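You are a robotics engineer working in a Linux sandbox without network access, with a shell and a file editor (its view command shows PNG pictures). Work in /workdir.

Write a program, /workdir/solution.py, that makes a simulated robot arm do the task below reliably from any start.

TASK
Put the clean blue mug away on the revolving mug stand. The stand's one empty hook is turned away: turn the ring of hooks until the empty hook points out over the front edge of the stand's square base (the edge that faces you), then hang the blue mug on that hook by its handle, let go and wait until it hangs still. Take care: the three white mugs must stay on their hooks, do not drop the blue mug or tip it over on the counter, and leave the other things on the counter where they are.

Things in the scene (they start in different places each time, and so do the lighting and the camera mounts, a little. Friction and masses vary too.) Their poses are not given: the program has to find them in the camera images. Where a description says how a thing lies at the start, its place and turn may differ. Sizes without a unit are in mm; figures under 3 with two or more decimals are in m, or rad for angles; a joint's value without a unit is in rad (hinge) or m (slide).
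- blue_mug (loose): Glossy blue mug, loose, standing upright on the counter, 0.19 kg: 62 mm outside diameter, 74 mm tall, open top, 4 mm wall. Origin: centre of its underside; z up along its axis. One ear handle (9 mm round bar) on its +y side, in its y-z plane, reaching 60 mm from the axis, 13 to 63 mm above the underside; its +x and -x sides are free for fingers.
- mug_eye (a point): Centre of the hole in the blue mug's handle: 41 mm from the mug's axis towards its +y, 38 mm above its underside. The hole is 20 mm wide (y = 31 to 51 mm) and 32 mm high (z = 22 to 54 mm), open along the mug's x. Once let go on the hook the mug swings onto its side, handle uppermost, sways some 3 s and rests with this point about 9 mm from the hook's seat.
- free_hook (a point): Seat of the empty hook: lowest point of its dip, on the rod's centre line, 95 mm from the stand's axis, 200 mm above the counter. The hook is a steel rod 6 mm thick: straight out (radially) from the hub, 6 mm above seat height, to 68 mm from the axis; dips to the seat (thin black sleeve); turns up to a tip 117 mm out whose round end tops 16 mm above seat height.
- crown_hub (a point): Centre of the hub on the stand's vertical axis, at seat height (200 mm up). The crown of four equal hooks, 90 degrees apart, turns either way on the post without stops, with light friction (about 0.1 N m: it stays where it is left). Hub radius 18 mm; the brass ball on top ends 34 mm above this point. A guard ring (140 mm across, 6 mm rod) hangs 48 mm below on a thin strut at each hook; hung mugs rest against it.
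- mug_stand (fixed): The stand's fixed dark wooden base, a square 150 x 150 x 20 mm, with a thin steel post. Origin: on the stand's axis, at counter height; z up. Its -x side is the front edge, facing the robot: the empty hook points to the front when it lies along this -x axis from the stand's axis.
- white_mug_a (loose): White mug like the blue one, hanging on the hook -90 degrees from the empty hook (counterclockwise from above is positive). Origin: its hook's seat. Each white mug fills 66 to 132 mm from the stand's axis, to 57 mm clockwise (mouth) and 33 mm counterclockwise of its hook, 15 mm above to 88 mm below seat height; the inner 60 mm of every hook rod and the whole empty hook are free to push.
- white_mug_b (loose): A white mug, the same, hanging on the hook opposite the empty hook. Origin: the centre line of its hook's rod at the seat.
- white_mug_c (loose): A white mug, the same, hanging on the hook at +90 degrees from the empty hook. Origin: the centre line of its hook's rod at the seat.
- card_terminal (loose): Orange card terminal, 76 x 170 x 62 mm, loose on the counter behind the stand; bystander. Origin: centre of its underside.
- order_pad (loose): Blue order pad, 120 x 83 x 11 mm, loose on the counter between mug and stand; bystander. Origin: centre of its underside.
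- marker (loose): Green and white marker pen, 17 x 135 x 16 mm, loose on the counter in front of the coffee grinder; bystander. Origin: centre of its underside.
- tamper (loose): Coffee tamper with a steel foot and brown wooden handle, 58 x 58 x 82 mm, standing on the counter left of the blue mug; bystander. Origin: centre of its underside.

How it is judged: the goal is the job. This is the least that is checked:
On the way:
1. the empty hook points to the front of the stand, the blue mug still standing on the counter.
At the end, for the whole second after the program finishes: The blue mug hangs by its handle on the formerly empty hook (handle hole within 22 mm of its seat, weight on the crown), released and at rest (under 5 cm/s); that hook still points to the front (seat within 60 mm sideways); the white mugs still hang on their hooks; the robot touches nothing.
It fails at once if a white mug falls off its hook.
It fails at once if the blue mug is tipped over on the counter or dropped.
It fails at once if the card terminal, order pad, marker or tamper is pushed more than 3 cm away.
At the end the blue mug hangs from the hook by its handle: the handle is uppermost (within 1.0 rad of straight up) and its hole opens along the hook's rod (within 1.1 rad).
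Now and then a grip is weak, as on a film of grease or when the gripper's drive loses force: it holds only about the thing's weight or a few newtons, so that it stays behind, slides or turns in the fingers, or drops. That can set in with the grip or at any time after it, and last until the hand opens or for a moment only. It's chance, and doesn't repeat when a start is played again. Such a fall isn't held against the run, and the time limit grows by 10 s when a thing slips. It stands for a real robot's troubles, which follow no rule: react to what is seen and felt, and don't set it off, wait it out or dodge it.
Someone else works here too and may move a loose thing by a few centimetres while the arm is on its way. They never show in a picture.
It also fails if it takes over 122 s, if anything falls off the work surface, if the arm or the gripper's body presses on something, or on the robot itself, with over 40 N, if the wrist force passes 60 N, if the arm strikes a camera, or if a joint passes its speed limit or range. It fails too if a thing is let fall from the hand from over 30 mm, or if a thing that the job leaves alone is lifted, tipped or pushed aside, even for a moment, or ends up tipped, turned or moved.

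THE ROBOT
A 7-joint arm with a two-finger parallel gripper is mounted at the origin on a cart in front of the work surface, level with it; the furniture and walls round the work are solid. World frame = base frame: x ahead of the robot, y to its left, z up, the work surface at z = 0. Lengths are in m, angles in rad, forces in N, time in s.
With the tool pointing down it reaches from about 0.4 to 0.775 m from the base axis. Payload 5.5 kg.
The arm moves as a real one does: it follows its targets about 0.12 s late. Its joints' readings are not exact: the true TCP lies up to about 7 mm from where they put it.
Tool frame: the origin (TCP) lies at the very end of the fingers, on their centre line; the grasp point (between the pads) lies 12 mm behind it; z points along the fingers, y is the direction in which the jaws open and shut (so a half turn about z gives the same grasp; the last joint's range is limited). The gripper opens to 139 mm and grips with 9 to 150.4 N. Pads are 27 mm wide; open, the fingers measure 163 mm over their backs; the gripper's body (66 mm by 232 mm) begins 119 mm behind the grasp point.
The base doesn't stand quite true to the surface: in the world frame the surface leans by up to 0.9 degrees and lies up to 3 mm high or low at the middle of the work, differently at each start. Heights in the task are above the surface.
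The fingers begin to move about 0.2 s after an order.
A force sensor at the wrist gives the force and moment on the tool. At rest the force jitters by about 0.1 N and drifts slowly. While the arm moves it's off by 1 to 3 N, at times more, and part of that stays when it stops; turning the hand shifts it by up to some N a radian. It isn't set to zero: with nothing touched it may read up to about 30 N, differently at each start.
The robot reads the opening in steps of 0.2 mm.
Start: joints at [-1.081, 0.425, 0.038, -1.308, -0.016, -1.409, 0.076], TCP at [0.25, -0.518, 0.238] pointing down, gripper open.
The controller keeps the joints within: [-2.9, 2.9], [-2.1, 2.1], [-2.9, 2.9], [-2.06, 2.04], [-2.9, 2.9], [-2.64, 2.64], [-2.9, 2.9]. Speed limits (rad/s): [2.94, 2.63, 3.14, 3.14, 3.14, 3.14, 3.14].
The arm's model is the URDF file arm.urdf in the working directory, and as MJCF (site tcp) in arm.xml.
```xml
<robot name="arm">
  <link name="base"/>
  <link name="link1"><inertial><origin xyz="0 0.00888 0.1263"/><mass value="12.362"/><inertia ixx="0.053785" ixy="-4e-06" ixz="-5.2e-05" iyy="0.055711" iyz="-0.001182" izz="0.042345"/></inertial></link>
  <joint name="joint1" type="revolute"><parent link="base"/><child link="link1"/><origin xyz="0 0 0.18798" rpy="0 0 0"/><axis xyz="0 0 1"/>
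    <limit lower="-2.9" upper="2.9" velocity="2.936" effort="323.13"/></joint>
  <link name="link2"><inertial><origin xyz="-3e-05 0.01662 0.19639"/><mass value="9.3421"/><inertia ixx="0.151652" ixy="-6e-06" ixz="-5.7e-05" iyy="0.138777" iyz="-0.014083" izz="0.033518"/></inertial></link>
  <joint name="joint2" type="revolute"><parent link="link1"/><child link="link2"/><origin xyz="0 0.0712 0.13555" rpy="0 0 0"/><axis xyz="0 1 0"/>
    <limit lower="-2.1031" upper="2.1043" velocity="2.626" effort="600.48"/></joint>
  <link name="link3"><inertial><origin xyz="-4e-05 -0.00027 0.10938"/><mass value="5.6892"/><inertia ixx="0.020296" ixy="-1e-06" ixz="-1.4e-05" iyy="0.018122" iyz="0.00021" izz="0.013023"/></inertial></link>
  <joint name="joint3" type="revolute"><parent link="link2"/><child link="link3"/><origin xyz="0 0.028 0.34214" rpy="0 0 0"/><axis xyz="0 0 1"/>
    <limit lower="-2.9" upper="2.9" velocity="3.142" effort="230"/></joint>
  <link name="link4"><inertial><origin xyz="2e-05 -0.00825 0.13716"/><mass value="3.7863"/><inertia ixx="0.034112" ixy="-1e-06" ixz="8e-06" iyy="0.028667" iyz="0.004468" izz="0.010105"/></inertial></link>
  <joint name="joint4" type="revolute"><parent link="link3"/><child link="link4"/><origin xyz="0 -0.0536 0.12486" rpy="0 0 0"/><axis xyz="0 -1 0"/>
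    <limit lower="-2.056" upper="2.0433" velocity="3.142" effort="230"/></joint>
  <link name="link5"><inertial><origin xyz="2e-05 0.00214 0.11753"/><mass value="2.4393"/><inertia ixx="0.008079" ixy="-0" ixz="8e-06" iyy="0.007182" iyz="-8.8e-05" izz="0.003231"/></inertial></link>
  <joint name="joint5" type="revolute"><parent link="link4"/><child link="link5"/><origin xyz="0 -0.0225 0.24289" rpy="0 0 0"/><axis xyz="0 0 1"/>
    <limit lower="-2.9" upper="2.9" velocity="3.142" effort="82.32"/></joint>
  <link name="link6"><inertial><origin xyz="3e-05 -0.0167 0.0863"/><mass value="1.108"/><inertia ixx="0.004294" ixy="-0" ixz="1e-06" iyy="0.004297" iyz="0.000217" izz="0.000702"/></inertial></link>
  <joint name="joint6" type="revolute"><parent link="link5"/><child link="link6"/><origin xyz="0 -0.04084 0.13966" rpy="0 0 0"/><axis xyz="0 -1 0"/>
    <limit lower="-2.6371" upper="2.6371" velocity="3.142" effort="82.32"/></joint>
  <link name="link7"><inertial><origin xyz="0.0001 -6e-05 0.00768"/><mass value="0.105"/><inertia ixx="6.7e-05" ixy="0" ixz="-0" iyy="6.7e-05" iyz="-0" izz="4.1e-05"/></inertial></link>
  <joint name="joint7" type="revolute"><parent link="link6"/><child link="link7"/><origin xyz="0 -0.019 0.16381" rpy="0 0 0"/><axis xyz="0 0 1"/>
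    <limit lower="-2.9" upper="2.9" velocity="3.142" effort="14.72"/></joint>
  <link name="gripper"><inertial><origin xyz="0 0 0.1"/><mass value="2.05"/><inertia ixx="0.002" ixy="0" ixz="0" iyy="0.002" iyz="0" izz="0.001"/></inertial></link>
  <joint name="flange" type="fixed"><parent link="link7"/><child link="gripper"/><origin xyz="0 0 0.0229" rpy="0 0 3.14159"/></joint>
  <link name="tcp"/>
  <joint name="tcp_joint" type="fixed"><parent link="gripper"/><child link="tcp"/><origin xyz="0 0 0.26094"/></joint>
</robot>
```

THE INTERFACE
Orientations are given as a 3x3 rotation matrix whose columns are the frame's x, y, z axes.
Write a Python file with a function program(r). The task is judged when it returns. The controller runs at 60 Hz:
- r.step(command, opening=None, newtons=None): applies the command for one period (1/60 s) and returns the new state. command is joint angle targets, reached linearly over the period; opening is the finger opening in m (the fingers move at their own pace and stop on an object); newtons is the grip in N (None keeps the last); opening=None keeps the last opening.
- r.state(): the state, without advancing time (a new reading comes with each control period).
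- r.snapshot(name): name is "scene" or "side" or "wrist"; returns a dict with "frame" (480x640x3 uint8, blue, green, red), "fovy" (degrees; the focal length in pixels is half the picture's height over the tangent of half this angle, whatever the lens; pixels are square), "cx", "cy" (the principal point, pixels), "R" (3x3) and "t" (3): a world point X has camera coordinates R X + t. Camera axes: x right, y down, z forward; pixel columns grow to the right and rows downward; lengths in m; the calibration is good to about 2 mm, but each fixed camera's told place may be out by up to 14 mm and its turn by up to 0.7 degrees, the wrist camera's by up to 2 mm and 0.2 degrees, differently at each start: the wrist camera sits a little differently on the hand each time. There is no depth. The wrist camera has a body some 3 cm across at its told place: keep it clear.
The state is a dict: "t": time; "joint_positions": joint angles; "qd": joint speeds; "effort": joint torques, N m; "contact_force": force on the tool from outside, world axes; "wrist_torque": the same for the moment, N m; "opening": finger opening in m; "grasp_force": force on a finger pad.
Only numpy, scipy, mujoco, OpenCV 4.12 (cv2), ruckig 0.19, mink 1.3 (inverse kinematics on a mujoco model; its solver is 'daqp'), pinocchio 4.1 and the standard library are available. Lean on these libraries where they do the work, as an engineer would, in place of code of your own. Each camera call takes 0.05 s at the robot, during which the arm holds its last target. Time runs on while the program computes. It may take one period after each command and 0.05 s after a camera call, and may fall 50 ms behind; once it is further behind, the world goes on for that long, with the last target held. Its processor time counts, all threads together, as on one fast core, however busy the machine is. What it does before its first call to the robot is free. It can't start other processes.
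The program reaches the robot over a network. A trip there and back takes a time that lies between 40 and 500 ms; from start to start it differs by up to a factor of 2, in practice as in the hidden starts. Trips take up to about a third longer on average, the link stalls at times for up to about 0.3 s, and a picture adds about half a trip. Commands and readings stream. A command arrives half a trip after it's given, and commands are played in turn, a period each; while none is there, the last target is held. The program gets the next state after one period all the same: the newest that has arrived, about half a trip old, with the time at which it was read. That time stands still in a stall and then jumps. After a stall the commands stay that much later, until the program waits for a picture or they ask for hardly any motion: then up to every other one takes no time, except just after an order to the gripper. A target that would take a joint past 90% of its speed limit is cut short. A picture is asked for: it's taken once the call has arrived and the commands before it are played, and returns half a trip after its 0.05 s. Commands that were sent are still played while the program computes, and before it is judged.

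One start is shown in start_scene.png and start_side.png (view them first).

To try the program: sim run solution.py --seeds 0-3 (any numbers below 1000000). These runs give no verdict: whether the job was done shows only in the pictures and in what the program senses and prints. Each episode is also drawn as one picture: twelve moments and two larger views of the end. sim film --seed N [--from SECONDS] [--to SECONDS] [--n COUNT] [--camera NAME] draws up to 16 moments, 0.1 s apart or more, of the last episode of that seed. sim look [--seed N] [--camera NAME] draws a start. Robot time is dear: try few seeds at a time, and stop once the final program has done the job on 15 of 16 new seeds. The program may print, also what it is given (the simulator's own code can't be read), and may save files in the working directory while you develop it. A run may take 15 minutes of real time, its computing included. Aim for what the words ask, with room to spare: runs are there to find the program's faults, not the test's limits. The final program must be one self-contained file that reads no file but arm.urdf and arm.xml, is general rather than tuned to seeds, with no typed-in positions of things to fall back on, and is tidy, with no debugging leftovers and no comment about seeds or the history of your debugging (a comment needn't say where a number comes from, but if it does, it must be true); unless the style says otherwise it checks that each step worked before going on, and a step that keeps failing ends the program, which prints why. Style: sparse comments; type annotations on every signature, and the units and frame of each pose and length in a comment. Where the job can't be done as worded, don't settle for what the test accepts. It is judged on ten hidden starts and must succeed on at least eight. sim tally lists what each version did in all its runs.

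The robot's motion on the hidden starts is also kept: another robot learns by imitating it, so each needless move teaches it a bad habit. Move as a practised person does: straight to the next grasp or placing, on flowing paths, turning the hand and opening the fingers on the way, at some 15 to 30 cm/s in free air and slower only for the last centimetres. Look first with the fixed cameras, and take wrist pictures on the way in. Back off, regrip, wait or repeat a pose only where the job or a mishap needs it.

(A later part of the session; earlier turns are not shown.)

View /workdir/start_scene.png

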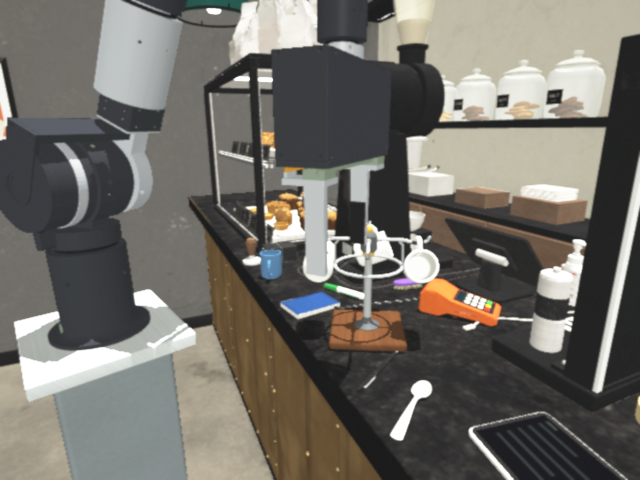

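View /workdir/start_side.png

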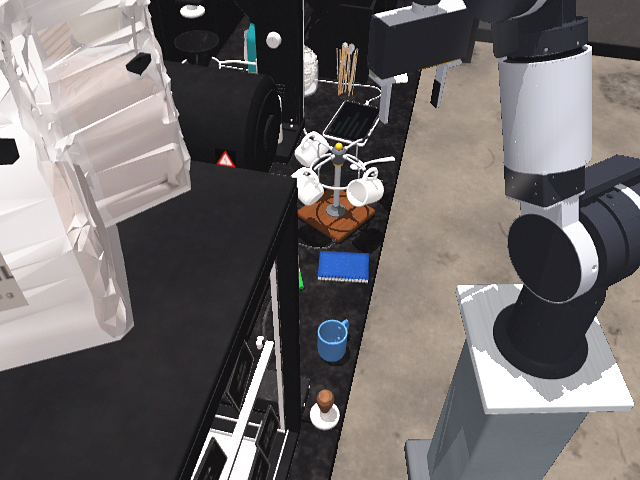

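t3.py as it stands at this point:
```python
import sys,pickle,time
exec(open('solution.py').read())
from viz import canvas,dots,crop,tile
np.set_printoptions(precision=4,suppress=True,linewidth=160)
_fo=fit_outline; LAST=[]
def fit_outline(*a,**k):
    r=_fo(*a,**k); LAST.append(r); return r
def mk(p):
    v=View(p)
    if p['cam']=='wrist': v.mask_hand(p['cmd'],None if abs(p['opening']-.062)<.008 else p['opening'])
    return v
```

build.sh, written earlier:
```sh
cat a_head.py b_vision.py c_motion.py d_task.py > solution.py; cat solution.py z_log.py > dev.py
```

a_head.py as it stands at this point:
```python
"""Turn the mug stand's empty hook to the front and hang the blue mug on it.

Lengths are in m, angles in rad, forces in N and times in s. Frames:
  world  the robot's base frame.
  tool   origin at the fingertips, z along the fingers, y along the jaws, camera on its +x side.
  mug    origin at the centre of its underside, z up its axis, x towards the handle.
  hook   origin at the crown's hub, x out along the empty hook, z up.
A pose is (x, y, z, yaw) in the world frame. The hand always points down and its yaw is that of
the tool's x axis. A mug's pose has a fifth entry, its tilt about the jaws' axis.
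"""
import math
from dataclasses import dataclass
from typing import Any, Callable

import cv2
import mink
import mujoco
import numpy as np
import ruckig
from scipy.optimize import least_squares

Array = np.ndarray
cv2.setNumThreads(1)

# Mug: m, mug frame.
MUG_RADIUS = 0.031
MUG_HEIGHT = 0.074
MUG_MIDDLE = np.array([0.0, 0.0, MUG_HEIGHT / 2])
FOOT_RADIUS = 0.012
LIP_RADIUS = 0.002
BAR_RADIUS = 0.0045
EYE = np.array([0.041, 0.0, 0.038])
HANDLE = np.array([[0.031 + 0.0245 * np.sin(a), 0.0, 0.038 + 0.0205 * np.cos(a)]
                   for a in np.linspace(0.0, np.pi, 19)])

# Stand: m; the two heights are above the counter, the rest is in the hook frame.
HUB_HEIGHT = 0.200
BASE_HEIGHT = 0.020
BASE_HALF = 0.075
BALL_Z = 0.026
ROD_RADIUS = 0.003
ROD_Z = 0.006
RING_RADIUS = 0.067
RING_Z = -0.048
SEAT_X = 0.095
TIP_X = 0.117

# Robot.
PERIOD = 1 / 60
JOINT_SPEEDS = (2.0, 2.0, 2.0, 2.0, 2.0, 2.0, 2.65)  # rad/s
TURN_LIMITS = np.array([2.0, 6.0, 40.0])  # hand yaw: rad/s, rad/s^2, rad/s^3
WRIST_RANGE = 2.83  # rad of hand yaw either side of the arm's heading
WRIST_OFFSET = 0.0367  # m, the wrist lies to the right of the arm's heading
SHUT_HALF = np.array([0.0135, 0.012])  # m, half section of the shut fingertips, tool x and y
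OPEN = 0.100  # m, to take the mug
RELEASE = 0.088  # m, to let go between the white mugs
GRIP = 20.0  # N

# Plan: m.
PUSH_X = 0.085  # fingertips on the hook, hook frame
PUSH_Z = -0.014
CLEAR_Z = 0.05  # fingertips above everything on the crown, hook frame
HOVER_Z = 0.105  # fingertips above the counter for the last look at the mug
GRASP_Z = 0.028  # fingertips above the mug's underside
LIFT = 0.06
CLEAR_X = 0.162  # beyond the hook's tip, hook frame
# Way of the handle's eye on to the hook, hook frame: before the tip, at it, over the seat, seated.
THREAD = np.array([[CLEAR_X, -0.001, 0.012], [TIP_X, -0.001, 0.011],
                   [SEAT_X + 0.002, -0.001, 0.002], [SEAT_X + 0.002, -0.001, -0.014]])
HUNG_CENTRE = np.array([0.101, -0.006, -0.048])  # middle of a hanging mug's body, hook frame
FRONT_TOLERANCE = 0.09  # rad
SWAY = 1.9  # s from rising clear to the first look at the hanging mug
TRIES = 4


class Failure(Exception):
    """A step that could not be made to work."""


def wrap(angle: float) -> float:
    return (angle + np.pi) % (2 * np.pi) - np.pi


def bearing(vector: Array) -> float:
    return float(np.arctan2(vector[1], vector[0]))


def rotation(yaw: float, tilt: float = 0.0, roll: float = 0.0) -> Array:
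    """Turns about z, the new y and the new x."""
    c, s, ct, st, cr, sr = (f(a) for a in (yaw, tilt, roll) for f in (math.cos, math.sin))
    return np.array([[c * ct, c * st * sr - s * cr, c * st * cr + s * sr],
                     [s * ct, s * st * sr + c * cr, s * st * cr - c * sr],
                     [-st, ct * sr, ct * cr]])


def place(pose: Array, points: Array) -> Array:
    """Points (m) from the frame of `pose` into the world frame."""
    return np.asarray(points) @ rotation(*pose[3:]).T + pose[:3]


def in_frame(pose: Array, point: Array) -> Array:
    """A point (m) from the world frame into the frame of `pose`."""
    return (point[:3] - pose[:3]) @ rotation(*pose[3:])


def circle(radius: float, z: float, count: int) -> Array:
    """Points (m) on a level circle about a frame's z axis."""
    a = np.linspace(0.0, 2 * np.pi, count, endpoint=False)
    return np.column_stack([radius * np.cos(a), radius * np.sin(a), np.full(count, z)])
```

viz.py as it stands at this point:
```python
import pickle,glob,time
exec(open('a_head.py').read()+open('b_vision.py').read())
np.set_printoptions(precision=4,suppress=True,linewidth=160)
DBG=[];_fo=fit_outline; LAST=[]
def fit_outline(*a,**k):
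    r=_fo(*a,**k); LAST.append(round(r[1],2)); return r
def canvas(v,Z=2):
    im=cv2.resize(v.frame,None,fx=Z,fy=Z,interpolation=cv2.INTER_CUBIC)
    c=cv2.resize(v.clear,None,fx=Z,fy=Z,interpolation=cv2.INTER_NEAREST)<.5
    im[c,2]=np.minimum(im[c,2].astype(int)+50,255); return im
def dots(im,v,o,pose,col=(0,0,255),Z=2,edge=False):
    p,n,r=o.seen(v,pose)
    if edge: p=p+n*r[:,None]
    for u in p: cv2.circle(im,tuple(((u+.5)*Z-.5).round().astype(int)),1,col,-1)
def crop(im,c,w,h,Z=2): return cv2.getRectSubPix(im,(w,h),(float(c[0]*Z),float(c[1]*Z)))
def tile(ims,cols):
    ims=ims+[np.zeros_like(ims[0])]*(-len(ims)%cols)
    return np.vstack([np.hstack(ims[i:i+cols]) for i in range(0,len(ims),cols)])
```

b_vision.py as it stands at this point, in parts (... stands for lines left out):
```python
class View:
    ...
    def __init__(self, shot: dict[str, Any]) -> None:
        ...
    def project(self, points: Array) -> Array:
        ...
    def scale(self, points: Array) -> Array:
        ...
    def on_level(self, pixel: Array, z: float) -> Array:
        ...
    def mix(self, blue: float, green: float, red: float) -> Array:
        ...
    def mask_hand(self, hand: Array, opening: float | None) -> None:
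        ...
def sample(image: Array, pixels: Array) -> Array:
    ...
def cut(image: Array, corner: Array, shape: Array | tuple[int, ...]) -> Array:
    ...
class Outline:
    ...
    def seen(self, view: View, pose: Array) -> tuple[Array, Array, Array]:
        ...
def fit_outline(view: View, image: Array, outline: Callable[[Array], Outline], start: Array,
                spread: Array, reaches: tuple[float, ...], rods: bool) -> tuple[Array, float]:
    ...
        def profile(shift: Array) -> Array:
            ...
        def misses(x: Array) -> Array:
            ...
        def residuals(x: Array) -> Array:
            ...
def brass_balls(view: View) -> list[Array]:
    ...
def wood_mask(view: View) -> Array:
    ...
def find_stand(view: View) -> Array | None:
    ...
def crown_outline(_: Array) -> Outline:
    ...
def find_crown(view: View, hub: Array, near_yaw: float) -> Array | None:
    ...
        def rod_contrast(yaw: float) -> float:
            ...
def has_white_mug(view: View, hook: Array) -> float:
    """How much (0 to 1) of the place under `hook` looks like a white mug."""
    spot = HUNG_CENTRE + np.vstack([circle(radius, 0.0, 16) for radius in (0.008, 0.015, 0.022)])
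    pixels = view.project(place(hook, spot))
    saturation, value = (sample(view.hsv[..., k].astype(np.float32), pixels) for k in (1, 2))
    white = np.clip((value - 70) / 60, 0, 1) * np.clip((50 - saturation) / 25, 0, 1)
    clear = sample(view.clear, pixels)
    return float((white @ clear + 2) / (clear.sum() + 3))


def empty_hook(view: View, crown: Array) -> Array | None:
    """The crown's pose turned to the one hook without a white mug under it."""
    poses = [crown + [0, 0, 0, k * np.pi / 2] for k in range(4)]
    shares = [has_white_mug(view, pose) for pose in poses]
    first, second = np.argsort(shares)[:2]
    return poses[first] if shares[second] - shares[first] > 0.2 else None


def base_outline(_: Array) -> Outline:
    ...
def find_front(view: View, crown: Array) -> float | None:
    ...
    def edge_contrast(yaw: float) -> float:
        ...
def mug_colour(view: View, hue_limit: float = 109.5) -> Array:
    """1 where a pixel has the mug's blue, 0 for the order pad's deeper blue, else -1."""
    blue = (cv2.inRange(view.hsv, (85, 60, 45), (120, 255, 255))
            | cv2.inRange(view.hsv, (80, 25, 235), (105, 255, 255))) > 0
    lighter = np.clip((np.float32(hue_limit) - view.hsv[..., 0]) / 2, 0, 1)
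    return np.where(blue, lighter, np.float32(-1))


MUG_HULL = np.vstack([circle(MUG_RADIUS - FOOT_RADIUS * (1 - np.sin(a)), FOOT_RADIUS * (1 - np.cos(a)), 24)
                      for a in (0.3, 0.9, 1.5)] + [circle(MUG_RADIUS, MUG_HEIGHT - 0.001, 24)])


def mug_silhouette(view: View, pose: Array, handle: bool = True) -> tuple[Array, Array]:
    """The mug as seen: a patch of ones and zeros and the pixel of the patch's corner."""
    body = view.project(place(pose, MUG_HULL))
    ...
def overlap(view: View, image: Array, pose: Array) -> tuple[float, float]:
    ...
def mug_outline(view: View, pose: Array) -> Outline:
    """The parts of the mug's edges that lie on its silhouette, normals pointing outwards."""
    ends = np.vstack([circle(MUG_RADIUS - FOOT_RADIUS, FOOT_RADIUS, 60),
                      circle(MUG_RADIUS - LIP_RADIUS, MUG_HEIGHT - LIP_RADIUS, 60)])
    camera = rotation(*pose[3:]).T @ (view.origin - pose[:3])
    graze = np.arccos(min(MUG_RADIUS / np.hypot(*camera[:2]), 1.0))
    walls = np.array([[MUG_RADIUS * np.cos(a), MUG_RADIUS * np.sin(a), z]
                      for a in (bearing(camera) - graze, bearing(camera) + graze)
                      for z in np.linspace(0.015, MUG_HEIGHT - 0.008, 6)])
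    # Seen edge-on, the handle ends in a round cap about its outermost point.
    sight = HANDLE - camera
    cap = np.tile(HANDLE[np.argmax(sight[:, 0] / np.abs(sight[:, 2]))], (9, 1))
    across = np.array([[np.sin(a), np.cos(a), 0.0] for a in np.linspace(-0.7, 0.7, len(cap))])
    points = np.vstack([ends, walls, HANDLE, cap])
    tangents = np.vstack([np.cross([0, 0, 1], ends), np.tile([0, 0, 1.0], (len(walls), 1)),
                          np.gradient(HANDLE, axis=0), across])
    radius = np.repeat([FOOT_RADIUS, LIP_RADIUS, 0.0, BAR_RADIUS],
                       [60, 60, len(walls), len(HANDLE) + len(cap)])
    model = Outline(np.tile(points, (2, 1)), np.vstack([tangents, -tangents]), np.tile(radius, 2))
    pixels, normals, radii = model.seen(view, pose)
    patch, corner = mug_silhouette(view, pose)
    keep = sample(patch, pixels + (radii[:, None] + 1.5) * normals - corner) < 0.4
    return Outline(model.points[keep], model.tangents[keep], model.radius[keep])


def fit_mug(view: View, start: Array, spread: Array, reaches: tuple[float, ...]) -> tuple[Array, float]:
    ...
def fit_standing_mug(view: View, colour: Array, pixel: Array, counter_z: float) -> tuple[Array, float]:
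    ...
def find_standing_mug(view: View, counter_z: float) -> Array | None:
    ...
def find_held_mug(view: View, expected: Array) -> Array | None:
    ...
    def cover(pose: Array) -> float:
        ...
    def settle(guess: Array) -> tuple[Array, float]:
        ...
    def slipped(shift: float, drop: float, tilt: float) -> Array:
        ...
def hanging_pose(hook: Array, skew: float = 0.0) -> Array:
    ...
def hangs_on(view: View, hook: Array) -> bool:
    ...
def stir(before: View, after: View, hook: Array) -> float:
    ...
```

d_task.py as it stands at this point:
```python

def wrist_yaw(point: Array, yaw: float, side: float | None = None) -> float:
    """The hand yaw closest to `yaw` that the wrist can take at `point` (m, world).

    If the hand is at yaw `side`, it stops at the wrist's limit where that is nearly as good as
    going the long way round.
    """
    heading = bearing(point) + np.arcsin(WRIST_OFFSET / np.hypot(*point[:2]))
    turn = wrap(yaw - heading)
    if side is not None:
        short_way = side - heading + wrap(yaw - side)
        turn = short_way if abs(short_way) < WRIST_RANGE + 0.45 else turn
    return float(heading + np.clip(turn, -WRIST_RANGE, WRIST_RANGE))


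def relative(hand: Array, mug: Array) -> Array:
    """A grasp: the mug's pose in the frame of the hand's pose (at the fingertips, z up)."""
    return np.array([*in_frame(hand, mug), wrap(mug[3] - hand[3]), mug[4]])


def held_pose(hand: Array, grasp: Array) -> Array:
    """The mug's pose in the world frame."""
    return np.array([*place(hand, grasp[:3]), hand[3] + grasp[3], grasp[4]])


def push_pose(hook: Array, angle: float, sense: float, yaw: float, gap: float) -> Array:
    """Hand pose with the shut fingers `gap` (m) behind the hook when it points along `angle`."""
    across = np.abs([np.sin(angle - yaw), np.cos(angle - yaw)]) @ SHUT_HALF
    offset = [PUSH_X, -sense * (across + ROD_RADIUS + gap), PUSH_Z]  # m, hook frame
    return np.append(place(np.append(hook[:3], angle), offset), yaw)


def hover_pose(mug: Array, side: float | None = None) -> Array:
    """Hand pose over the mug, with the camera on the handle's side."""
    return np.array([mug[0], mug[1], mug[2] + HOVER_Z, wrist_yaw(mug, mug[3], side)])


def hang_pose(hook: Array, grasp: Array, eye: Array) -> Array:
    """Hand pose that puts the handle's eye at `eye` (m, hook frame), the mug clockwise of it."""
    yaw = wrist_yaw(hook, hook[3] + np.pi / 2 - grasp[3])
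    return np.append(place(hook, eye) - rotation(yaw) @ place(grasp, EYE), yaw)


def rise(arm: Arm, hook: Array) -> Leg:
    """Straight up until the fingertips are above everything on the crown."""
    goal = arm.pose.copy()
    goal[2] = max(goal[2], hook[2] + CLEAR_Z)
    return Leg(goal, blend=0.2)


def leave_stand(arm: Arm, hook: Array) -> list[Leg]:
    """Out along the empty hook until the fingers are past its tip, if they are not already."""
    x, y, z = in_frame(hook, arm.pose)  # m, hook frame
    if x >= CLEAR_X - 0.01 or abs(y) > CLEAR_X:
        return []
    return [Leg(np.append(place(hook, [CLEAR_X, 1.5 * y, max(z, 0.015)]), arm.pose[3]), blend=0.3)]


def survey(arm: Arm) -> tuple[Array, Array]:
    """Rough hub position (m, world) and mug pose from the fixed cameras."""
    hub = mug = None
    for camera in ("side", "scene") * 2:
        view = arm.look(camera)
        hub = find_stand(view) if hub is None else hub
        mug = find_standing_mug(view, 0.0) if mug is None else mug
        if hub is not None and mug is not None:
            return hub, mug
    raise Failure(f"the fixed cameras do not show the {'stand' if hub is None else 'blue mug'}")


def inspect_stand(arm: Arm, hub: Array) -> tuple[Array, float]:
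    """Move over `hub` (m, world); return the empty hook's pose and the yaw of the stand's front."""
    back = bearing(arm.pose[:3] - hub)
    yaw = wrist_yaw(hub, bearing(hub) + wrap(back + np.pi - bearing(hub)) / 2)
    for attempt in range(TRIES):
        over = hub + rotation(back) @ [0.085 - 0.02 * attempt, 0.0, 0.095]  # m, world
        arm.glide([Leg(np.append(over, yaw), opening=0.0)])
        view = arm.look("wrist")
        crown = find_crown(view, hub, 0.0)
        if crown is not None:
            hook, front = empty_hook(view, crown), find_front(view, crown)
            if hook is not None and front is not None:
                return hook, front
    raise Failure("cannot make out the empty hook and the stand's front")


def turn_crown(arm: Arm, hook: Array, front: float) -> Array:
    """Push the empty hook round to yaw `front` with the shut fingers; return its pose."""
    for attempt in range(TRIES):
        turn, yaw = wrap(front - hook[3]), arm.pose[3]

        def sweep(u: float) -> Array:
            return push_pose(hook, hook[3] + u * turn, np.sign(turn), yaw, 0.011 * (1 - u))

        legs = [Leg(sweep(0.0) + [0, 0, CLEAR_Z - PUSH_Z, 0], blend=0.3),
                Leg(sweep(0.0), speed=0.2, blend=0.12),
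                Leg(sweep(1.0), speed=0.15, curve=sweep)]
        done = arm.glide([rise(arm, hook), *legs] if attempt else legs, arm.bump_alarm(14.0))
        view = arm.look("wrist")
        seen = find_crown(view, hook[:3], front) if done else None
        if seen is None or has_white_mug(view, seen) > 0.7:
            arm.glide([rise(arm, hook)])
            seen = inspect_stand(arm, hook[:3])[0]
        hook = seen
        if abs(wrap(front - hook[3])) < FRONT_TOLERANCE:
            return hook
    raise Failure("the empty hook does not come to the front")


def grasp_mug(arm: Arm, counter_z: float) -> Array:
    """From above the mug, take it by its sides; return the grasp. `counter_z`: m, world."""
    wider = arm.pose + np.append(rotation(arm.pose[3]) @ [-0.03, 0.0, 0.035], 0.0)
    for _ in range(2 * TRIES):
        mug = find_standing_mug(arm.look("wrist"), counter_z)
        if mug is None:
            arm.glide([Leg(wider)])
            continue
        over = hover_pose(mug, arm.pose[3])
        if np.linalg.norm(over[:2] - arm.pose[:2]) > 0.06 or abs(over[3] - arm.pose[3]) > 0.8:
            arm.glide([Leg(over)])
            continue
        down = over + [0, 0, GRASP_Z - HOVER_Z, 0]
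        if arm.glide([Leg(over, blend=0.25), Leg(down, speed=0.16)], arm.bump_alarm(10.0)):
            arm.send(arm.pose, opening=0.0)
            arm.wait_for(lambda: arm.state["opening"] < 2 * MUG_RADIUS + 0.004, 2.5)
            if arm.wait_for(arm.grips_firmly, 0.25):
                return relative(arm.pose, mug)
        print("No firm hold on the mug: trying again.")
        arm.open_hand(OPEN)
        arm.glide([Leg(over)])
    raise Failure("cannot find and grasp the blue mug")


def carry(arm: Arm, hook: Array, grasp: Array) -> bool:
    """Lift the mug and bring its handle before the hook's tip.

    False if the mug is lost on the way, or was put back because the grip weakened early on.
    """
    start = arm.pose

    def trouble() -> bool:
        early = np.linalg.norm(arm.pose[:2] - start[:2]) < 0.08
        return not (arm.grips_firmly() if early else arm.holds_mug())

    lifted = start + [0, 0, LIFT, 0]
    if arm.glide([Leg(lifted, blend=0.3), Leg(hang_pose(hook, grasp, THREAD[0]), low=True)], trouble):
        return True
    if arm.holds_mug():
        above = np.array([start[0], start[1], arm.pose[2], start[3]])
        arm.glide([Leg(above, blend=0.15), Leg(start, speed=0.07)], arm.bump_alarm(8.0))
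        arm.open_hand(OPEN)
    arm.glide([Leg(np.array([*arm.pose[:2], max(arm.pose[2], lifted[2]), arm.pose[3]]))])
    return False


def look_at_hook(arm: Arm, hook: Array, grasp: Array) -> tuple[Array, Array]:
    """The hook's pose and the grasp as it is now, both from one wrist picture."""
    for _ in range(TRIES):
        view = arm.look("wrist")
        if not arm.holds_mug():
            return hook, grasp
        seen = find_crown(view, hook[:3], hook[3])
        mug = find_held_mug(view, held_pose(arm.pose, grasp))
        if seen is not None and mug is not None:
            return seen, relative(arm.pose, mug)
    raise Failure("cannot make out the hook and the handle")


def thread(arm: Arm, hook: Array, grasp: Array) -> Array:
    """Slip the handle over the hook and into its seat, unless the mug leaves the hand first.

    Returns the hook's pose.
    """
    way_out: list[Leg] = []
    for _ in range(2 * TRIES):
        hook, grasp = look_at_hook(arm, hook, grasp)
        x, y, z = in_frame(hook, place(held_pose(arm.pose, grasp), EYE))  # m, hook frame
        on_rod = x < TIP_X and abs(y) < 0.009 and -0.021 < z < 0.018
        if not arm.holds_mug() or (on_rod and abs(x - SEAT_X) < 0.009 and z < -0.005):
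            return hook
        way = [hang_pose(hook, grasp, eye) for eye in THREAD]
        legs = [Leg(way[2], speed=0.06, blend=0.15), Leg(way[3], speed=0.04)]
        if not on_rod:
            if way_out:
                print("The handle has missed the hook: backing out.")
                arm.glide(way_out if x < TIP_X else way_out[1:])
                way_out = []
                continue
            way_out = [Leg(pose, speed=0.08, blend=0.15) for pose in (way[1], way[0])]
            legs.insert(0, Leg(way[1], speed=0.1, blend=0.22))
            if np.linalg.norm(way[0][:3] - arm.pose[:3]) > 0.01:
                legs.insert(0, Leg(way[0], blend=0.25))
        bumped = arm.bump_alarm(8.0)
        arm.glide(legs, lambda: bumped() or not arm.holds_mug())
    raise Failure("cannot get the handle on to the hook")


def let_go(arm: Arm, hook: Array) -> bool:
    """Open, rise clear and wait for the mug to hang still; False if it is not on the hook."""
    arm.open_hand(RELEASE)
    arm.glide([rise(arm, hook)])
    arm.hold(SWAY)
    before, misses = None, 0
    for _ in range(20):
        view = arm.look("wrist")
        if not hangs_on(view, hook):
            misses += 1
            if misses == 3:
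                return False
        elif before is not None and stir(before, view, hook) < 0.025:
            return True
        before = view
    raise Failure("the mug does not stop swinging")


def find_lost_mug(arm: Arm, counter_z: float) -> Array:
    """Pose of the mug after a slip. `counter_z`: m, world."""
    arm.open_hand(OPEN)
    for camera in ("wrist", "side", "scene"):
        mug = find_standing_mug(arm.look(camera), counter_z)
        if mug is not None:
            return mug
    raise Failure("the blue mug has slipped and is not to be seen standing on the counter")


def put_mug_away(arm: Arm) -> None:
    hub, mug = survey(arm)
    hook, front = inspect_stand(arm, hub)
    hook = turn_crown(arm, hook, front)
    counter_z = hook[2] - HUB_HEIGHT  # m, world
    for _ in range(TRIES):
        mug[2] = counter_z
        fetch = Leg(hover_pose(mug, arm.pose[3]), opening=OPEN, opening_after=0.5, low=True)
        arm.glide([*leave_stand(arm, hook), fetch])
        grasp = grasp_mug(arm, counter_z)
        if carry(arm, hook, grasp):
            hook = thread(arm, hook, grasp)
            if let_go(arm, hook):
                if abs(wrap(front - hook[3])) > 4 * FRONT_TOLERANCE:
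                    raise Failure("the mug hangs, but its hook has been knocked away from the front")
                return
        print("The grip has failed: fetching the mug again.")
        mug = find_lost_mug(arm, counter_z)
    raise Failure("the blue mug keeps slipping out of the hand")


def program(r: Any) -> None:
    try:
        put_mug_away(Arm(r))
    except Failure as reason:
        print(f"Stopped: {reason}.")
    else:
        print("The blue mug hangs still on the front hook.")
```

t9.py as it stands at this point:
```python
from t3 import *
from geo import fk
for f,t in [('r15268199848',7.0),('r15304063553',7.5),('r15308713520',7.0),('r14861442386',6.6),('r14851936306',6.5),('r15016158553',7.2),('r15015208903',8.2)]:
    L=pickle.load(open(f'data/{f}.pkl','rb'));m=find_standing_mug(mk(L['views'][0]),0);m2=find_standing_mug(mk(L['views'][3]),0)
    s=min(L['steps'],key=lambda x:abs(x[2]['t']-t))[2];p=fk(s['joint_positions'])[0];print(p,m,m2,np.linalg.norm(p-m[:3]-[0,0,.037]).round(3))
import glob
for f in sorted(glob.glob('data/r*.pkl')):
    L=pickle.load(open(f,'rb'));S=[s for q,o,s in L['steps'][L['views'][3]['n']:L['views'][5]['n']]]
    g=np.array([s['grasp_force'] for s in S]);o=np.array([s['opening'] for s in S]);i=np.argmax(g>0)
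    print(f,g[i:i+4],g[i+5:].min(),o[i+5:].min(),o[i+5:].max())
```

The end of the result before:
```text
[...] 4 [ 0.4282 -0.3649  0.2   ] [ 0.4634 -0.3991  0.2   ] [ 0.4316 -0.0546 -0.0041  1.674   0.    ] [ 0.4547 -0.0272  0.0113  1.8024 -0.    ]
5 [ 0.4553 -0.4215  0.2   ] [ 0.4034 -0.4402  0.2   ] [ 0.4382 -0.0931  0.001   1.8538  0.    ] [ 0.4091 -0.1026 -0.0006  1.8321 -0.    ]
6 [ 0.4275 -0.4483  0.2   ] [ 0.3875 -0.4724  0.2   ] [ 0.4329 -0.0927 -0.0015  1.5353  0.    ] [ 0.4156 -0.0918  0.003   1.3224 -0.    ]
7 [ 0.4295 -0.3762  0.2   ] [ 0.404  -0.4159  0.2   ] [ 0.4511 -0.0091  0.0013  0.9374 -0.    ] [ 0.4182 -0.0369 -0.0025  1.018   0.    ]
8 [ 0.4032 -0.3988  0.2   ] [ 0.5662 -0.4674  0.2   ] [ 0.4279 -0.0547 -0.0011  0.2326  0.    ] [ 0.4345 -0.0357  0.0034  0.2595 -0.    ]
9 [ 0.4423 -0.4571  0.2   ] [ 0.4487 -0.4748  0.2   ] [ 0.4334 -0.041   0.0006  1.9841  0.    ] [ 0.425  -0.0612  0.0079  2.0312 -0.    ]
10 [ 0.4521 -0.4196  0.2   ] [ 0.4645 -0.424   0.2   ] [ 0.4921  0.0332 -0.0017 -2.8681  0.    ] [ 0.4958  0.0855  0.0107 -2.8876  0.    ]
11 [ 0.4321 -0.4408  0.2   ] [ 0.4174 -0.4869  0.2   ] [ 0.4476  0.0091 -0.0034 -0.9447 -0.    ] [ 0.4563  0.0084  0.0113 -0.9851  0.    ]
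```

```bash
cd /workdir; cat > t11.py <<'E'
from t3 import *
ims=[]
for f in ['r15264509232','r15039721353']:
    V=pickle.load(open(f'data/{f}.pkl','rb'))['views'];v=mk(V[1]);c=find_crown(v,find_stand(mk(V[0])),0);e=empty_hook(v,c);im=canvas(v)
    sp=HUNG_CENTRE+circle(.022,0,30);dots(im,v,Outline(sp,sp,np.zeros(30)),e);ims.append(crop(im,v.project(c[:3])+[0,30],640,560))
for f in ['r15264843888','r15298614377','r15308713520','r15264509232']:
    V=pickle.load(open(f'data/{f}.pkl','rb'))['views'];v=mk(V[3]);m=find_standing_mug(v,0);im=canvas(v,3);dots(im,v,mug_outline(v,m),m,edge=True,Z=3);ims.append(crop(im,v.project(m[:3]),640,560,3))
cv2.imwrite('m.png',tile(ims,3))
E
python t11.py
```

View /workdir/m.png

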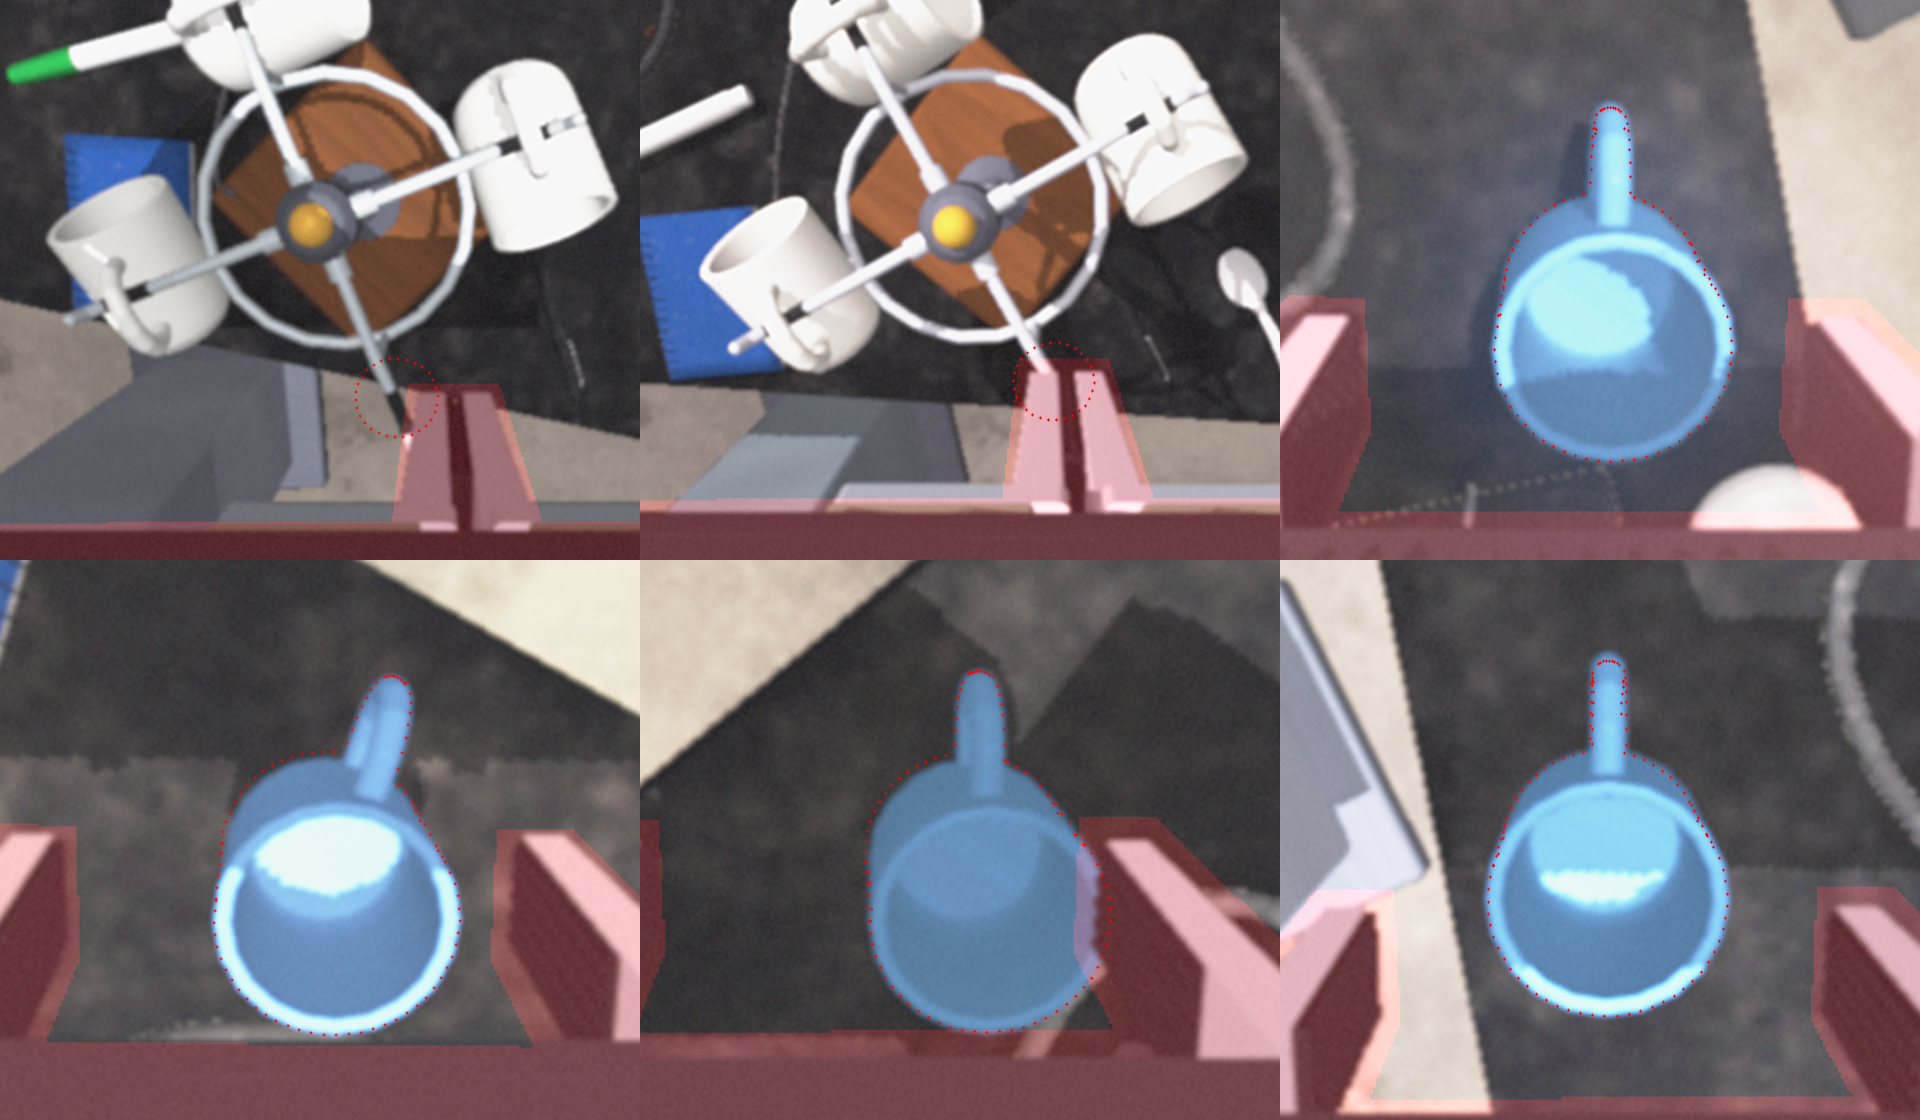

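```bash
cd /workdir; python - <<'E'
s=open('a_head.py').read()
s=s.replace("FOOT_RADIUS = 0.012\n","FOOT_WIDTH = 0.030  # radius of the body where the rounded foot begins\nFOOT_RADIUS = 0.012\n")
open('a_head.py','w').write(s)
s=open('b_vision.py').read()
s=s.replace("MUG_RADIUS - FOOT_RADIUS","FOOT_WIDTH - FOOT_RADIUS").replace("np.linspace(0.015, MUG_HEIGHT - 0.008, 6)","np.linspace(0.025, MUG_HEIGHT - 0.008, 6)")
s=s.replace("spot = HUNG_CENTRE + np.vstack([circle(radius, 0.0, 16) for radius in (0.008, 0.015, 0.022)])","spot = np.vstack([circle(radius, 0.0, 16) for radius in (0.008, 0.014, 0.019)])\n    spot += HUNG_CENTRE - [0.007, 0.004, 0.0]")
s=s.replace("shares[first] > 0.2","shares[first] > 0.15")
open('b_vision.py','w').write(s)
s=open('d_task.py').read()
s=s.replace("[0.085 - 0.02 * attempt, 0.0, 0.095]","[0.105, 0.0, 0.095]").replace("hub + rotation(back) @","hub + rotation(back + 0.35 * attempt) @")
open('d_task.py','w').write(s)
E
cat > t12.py <<'E'
import t3,glob
from t3 import *
D=[pickle.load(open(f,'rb'))['views'] for f in sorted(glob.glob('data/r*.pkl'))]
for w,fr in [(.031,.012),(.030,.012),(.030,.009),(.0295,.009),(.029,.009),(.029,.006),(.028,.006),(.028,.004)]:
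    t3.FOOT_WIDTH=w;t3.FOOT_RADIUS=fr
    t3.MUG_HULL=np.vstack([circle(w-fr*(1-np.sin(a)),fr*(1-np.cos(a)),24) for a in (.3,.9,1.5)]+[circle(.031,.073,24)])
    R=[]
    for V in D:
        find_standing_mug(mk(V[0]),0);a=max(l[1] for l in LAST[-4:]);LAST.clear()
        find_standing_mug(mk(V[3]),0);b=max(l[1] for l in LAST);r=[a,b]
        for i in (4,5):
            LAST.clear();m=find_held_mug(mk(V[i]),held_pose(V[i]['cmd'],np.array([0,0,-.028,0,0])));g=relative(V[i]['cmd'],m);r+=[max(l[1] for l in LAST),g[4],g[2],place(g,EYE)[2]]
        R.append(r)
    R=np.array(R);print(w,fr,R.mean(0),R.min(0)[:3],np.std(R[:,5]-R[:,9]).round(4))
E
sh build.sh; python t12.py
```

```text
0.031 0.012 [ 0.9481  0.8746  0.8255  0.0286 -0.0272  0.0096  0.8125  0.0314 -0.0267  0.01  ] [0.8878 0.7664 0.7027] 0.0017
0.03 0.012 [ 0.9538  0.8853  0.8539  0.011  -0.0275  0.0101  0.8421  0.0053 -0.0266  0.0112] [0.9126 0.7411 0.7564] 0.0017
0.03 0.009 [ 0.9507  0.8908  0.8395  0.0198 -0.0273  0.0098  0.8222  0.0148 -0.0265  0.0108] [0.89   0.7568 0.7143] 0.0016
0.0295 0.009 [ 0.9445  0.8715  0.8395  0.0074 -0.0276  0.0101  0.8254  0.0024 -0.0266  0.0113] [0.8646 0.7387 0.7126] 0.0016
0.029 0.009 [ 0.9472  0.8377  0.8124 -0.0033 -0.0276  0.0105  0.8109 -0.0088 -0.0267  0.0117] [0.9    0.6727 0.7356] 0.0015
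0.029 0.006 [ 0.9426  0.8567  0.8095  0.0054 -0.0275  0.0103  0.8052  0.     -0.0267  0.0113] [0.8687 0.7117 0.7011] 0.0016
0.028 0.006 [ 0.9402  0.7811  0.7523 -0.0129 -0.0278  0.0107  0.7724 -0.021  -0.0267  0.0122] [0.899  0.6404 0.7033] 0.0016
0.028 0.004 [ 0.936   0.7903  0.7589 -0.007  -0.0278  0.0105  0.7568 -0.0137 -0.0267  0.0118] [0.8889 0.6545 0.7   ] 0.0014
```

```bash
cd /workdir; sed -i 's/-0.001, -0.014\]/-0.001, -0.013]/' a_head.py
cat >> z_log.py <<'E'
_lah=look_at_hook
def look_at_hook(arm,hook,grasp):
    h,g=_lah(arm,hook,grasp); print(' t',round(arm.state['t'],1),'hook',h,'grasp',g,'eye',in_frame(h,place(held_pose(arm.pose,g),EYE))); return h,g
_ff=find_front
def find_front(*a):
    f=_ff(*a); print(' front',f); return f
E
sh build.sh
cat dev.py - > fa.py <<'E'
_n={'g':0,'c':0,'i':0}
_is=inspect_stand
def inspect_stand(arm,hub):
    h,f=_is(arm,hub); _n['i']+=1
    return h,f
_pp=push_pose
def push_pose(hook,angle,sense,yaw,gap):
    return _pp(hook,angle-(0.25*(1-gap/0.011) if sense<0 and abs(wrap(hook[3]-2.4))>.6 else 0),sense,yaw,gap)
_gm=grasp_mug
def grasp_mug(arm,cz):
    global GRASP_Z
    _n['g']+=1; GRASP_Z=0.028 if _n['g']==1 else 0.052
    g=_gm(arm,cz); g[2]=-0.028; return g
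_ca=carry
def carry(arm,hook,grasp):
    _n['c']+=1
    if _n['c']>1: return _ca(arm,hook,grasp)
    z0=arm.pose[2]; step=arm.robot.step; k=[0,None]
    arm.send(arm.pose,0.075); arm.hold(.3)
    def st(q,opening=None,newtons=None):
        k[0]+=1
        if k[1] is None and arm.pose[2]>z0+.04: k[1]=k[0]; opening=0.0
        s=step(q,opening,newtons)
        return s if k[1] is not None and (s['opening']<.054 or k[0]>k[1]+60) else dict(s,opening=.06,grasp_force=20.)
    arm.robot.step=st; r=_ca(arm,hook,grasp); arm.robot.step=step; return r
E
cat dev.py - > fb.py <<'E'
_n={'g':0,'c':0,'l':0,'tilt':0.,'want':0.}
_rot=rotation
def _send(self,pose,opening=None):
    _n['tilt']+=np.clip(_n['want']-_n['tilt'],-.008,.008)
    down=mink.SO3.from_matrix(rotation(pose[3],_n['tilt'])@np.diag([1.,-1,-1]))
    self.reach.set_target(mink.SE3.from_rotation_and_translation(down,pose[:3]))
    self.joints.integrate_inplace(mink.solve_ik(self.joints,[self.reach,self.elbow_up],PERIOD,'daqp',damping=1e-7,limits=self.limits),PERIOD)
    self.pose=pose; self.state=self.robot.step(self.joints.q,opening=opening,newtons=None if opening is None else GRIP)
    if _n['g']==2 and _n['c']==2 and pose[2]>.07: _n['want']=0.
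Arm.send=_send
_gm=grasp_mug;_fsm=find_standing_mug
def grasp_mug(arm,cz):
    _n['g']+=1; return _gm(arm,cz)
def find_standing_mug(v,z):
    if _n['g']==2 and _n['c']==1: _n['want']=0.3
    return _fsm(v,z)
_ca=carry
def carry(arm,hook,grasp):
    _n['c']+=1
    if _n['c']>1: return _ca(arm,hook,grasp)
    step=arm.robot.step; k=[0]
    def st(q,opening=None,newtons=None):
        k[0]+=1; s=step(q,opening,newtons)
        return dict(s,grasp_force=2.) if k[0]>50 else s
    arm.robot.step=st; r=_ca(arm,hook,grasp); arm.robot.step=step; return r
_l2=look_at_hook
def look_at_hook(arm,hook,grasp):
    h,g=_l2(arm,hook,grasp); _n['l']+=1
    if _n['l']==1: h=h+[0,0,0,-0.13]
    return h,g
E
sim run fa.py --seeds 20; sim run fb.py --seeds 14
```

```text
seed 20: ran (29.25 s, 0.2 s of it while the program computed)
  peaks (forces smoothed over 0.04 s; joint_speed as a share of its limit): {'wrist_N': 3.84, 'joint_speed': 0.52}; upsets: ['blue_mug was moved 26 mm at 9.6 s']
  printed:
     front 2.4035729755455413
    The grip has failed: fetching the mug again.
     t 21.2 hook [ 0.4329 -0.4065  0.206   2.4307] grasp [-0.0007 -0.0005 -0.0556  0.0017 -0.0055] eye [ 0.1631 -0.0012 -0.0174]
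     t 23.6 hook [ 0.4327 -0.406   0.2043  2.4331] grasp [-0.0007 -0.0008 -0.054   0.0001  0.0074] eye [ 0.0969 -0.0005 -0.0102]
    The blue mug hangs still on the front hook.
    data/r15591297407.pkl [0.3, 1.8, 5.6, 8.4, 10.7, 15.5, 17.0, 21.2, 23.6, 27.2, 27.8]
seed 20 drawn, picture: /workdir/pics/film_24_20.png
1 run
seed 14: ran (33.47 s, 0.16 s of it while the program computed)
  peaks (forces smoothed over 0.04 s; joint_speed as a share of its limit): {'wrist_N': 41.83, 'joint_speed': 0.58}
  printed:
     front 2.5008441363662874
    The grip has failed: fetching the mug again.
     t 21.0 hook [ 0.4582 -0.412   0.2038  2.5076] grasp [ 0.0063 -0.0014 -0.0305  0.0069 -0.2201] eye [0.1639 0.0002 0.0156]
     t 23.1 hook [ 0.4582 -0.4112  0.2024  2.6134] grasp [ 0.0143 -0.0033 -0.0264 -0.1066 -0.2898] eye [ 0.0991 -0.0196  0.0083]
    The handle has missed the hook: backing out.
     t 24.9 hook [ 0.4585 -0.4115  0.2037  2.614 ] grasp [ 0.0135 -0.0019 -0.0266 -0.0994 -0.2797] eye [ 0.1618 -0.0351  0.0178]
     t 27.4 hook [ 0.4575 -0.4113  0.2027  2.6135] grasp [ 0.0138 -0.0023 -0.0227 -0.1086 -0.2763] eye [ 0.0966 -0.0008 -0.0082]
    The blue mug hangs still on the front hook.
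    data/r15638781665.pkl [0.3, 2.0, 5.4, 8.7, 15.1, 16.4, 21.0, 23.1, 24.9, 27.4, 31.4, 31.9]
seed 14 drawn, picture: /workdir/pics/film_25_14.png
1 run
```

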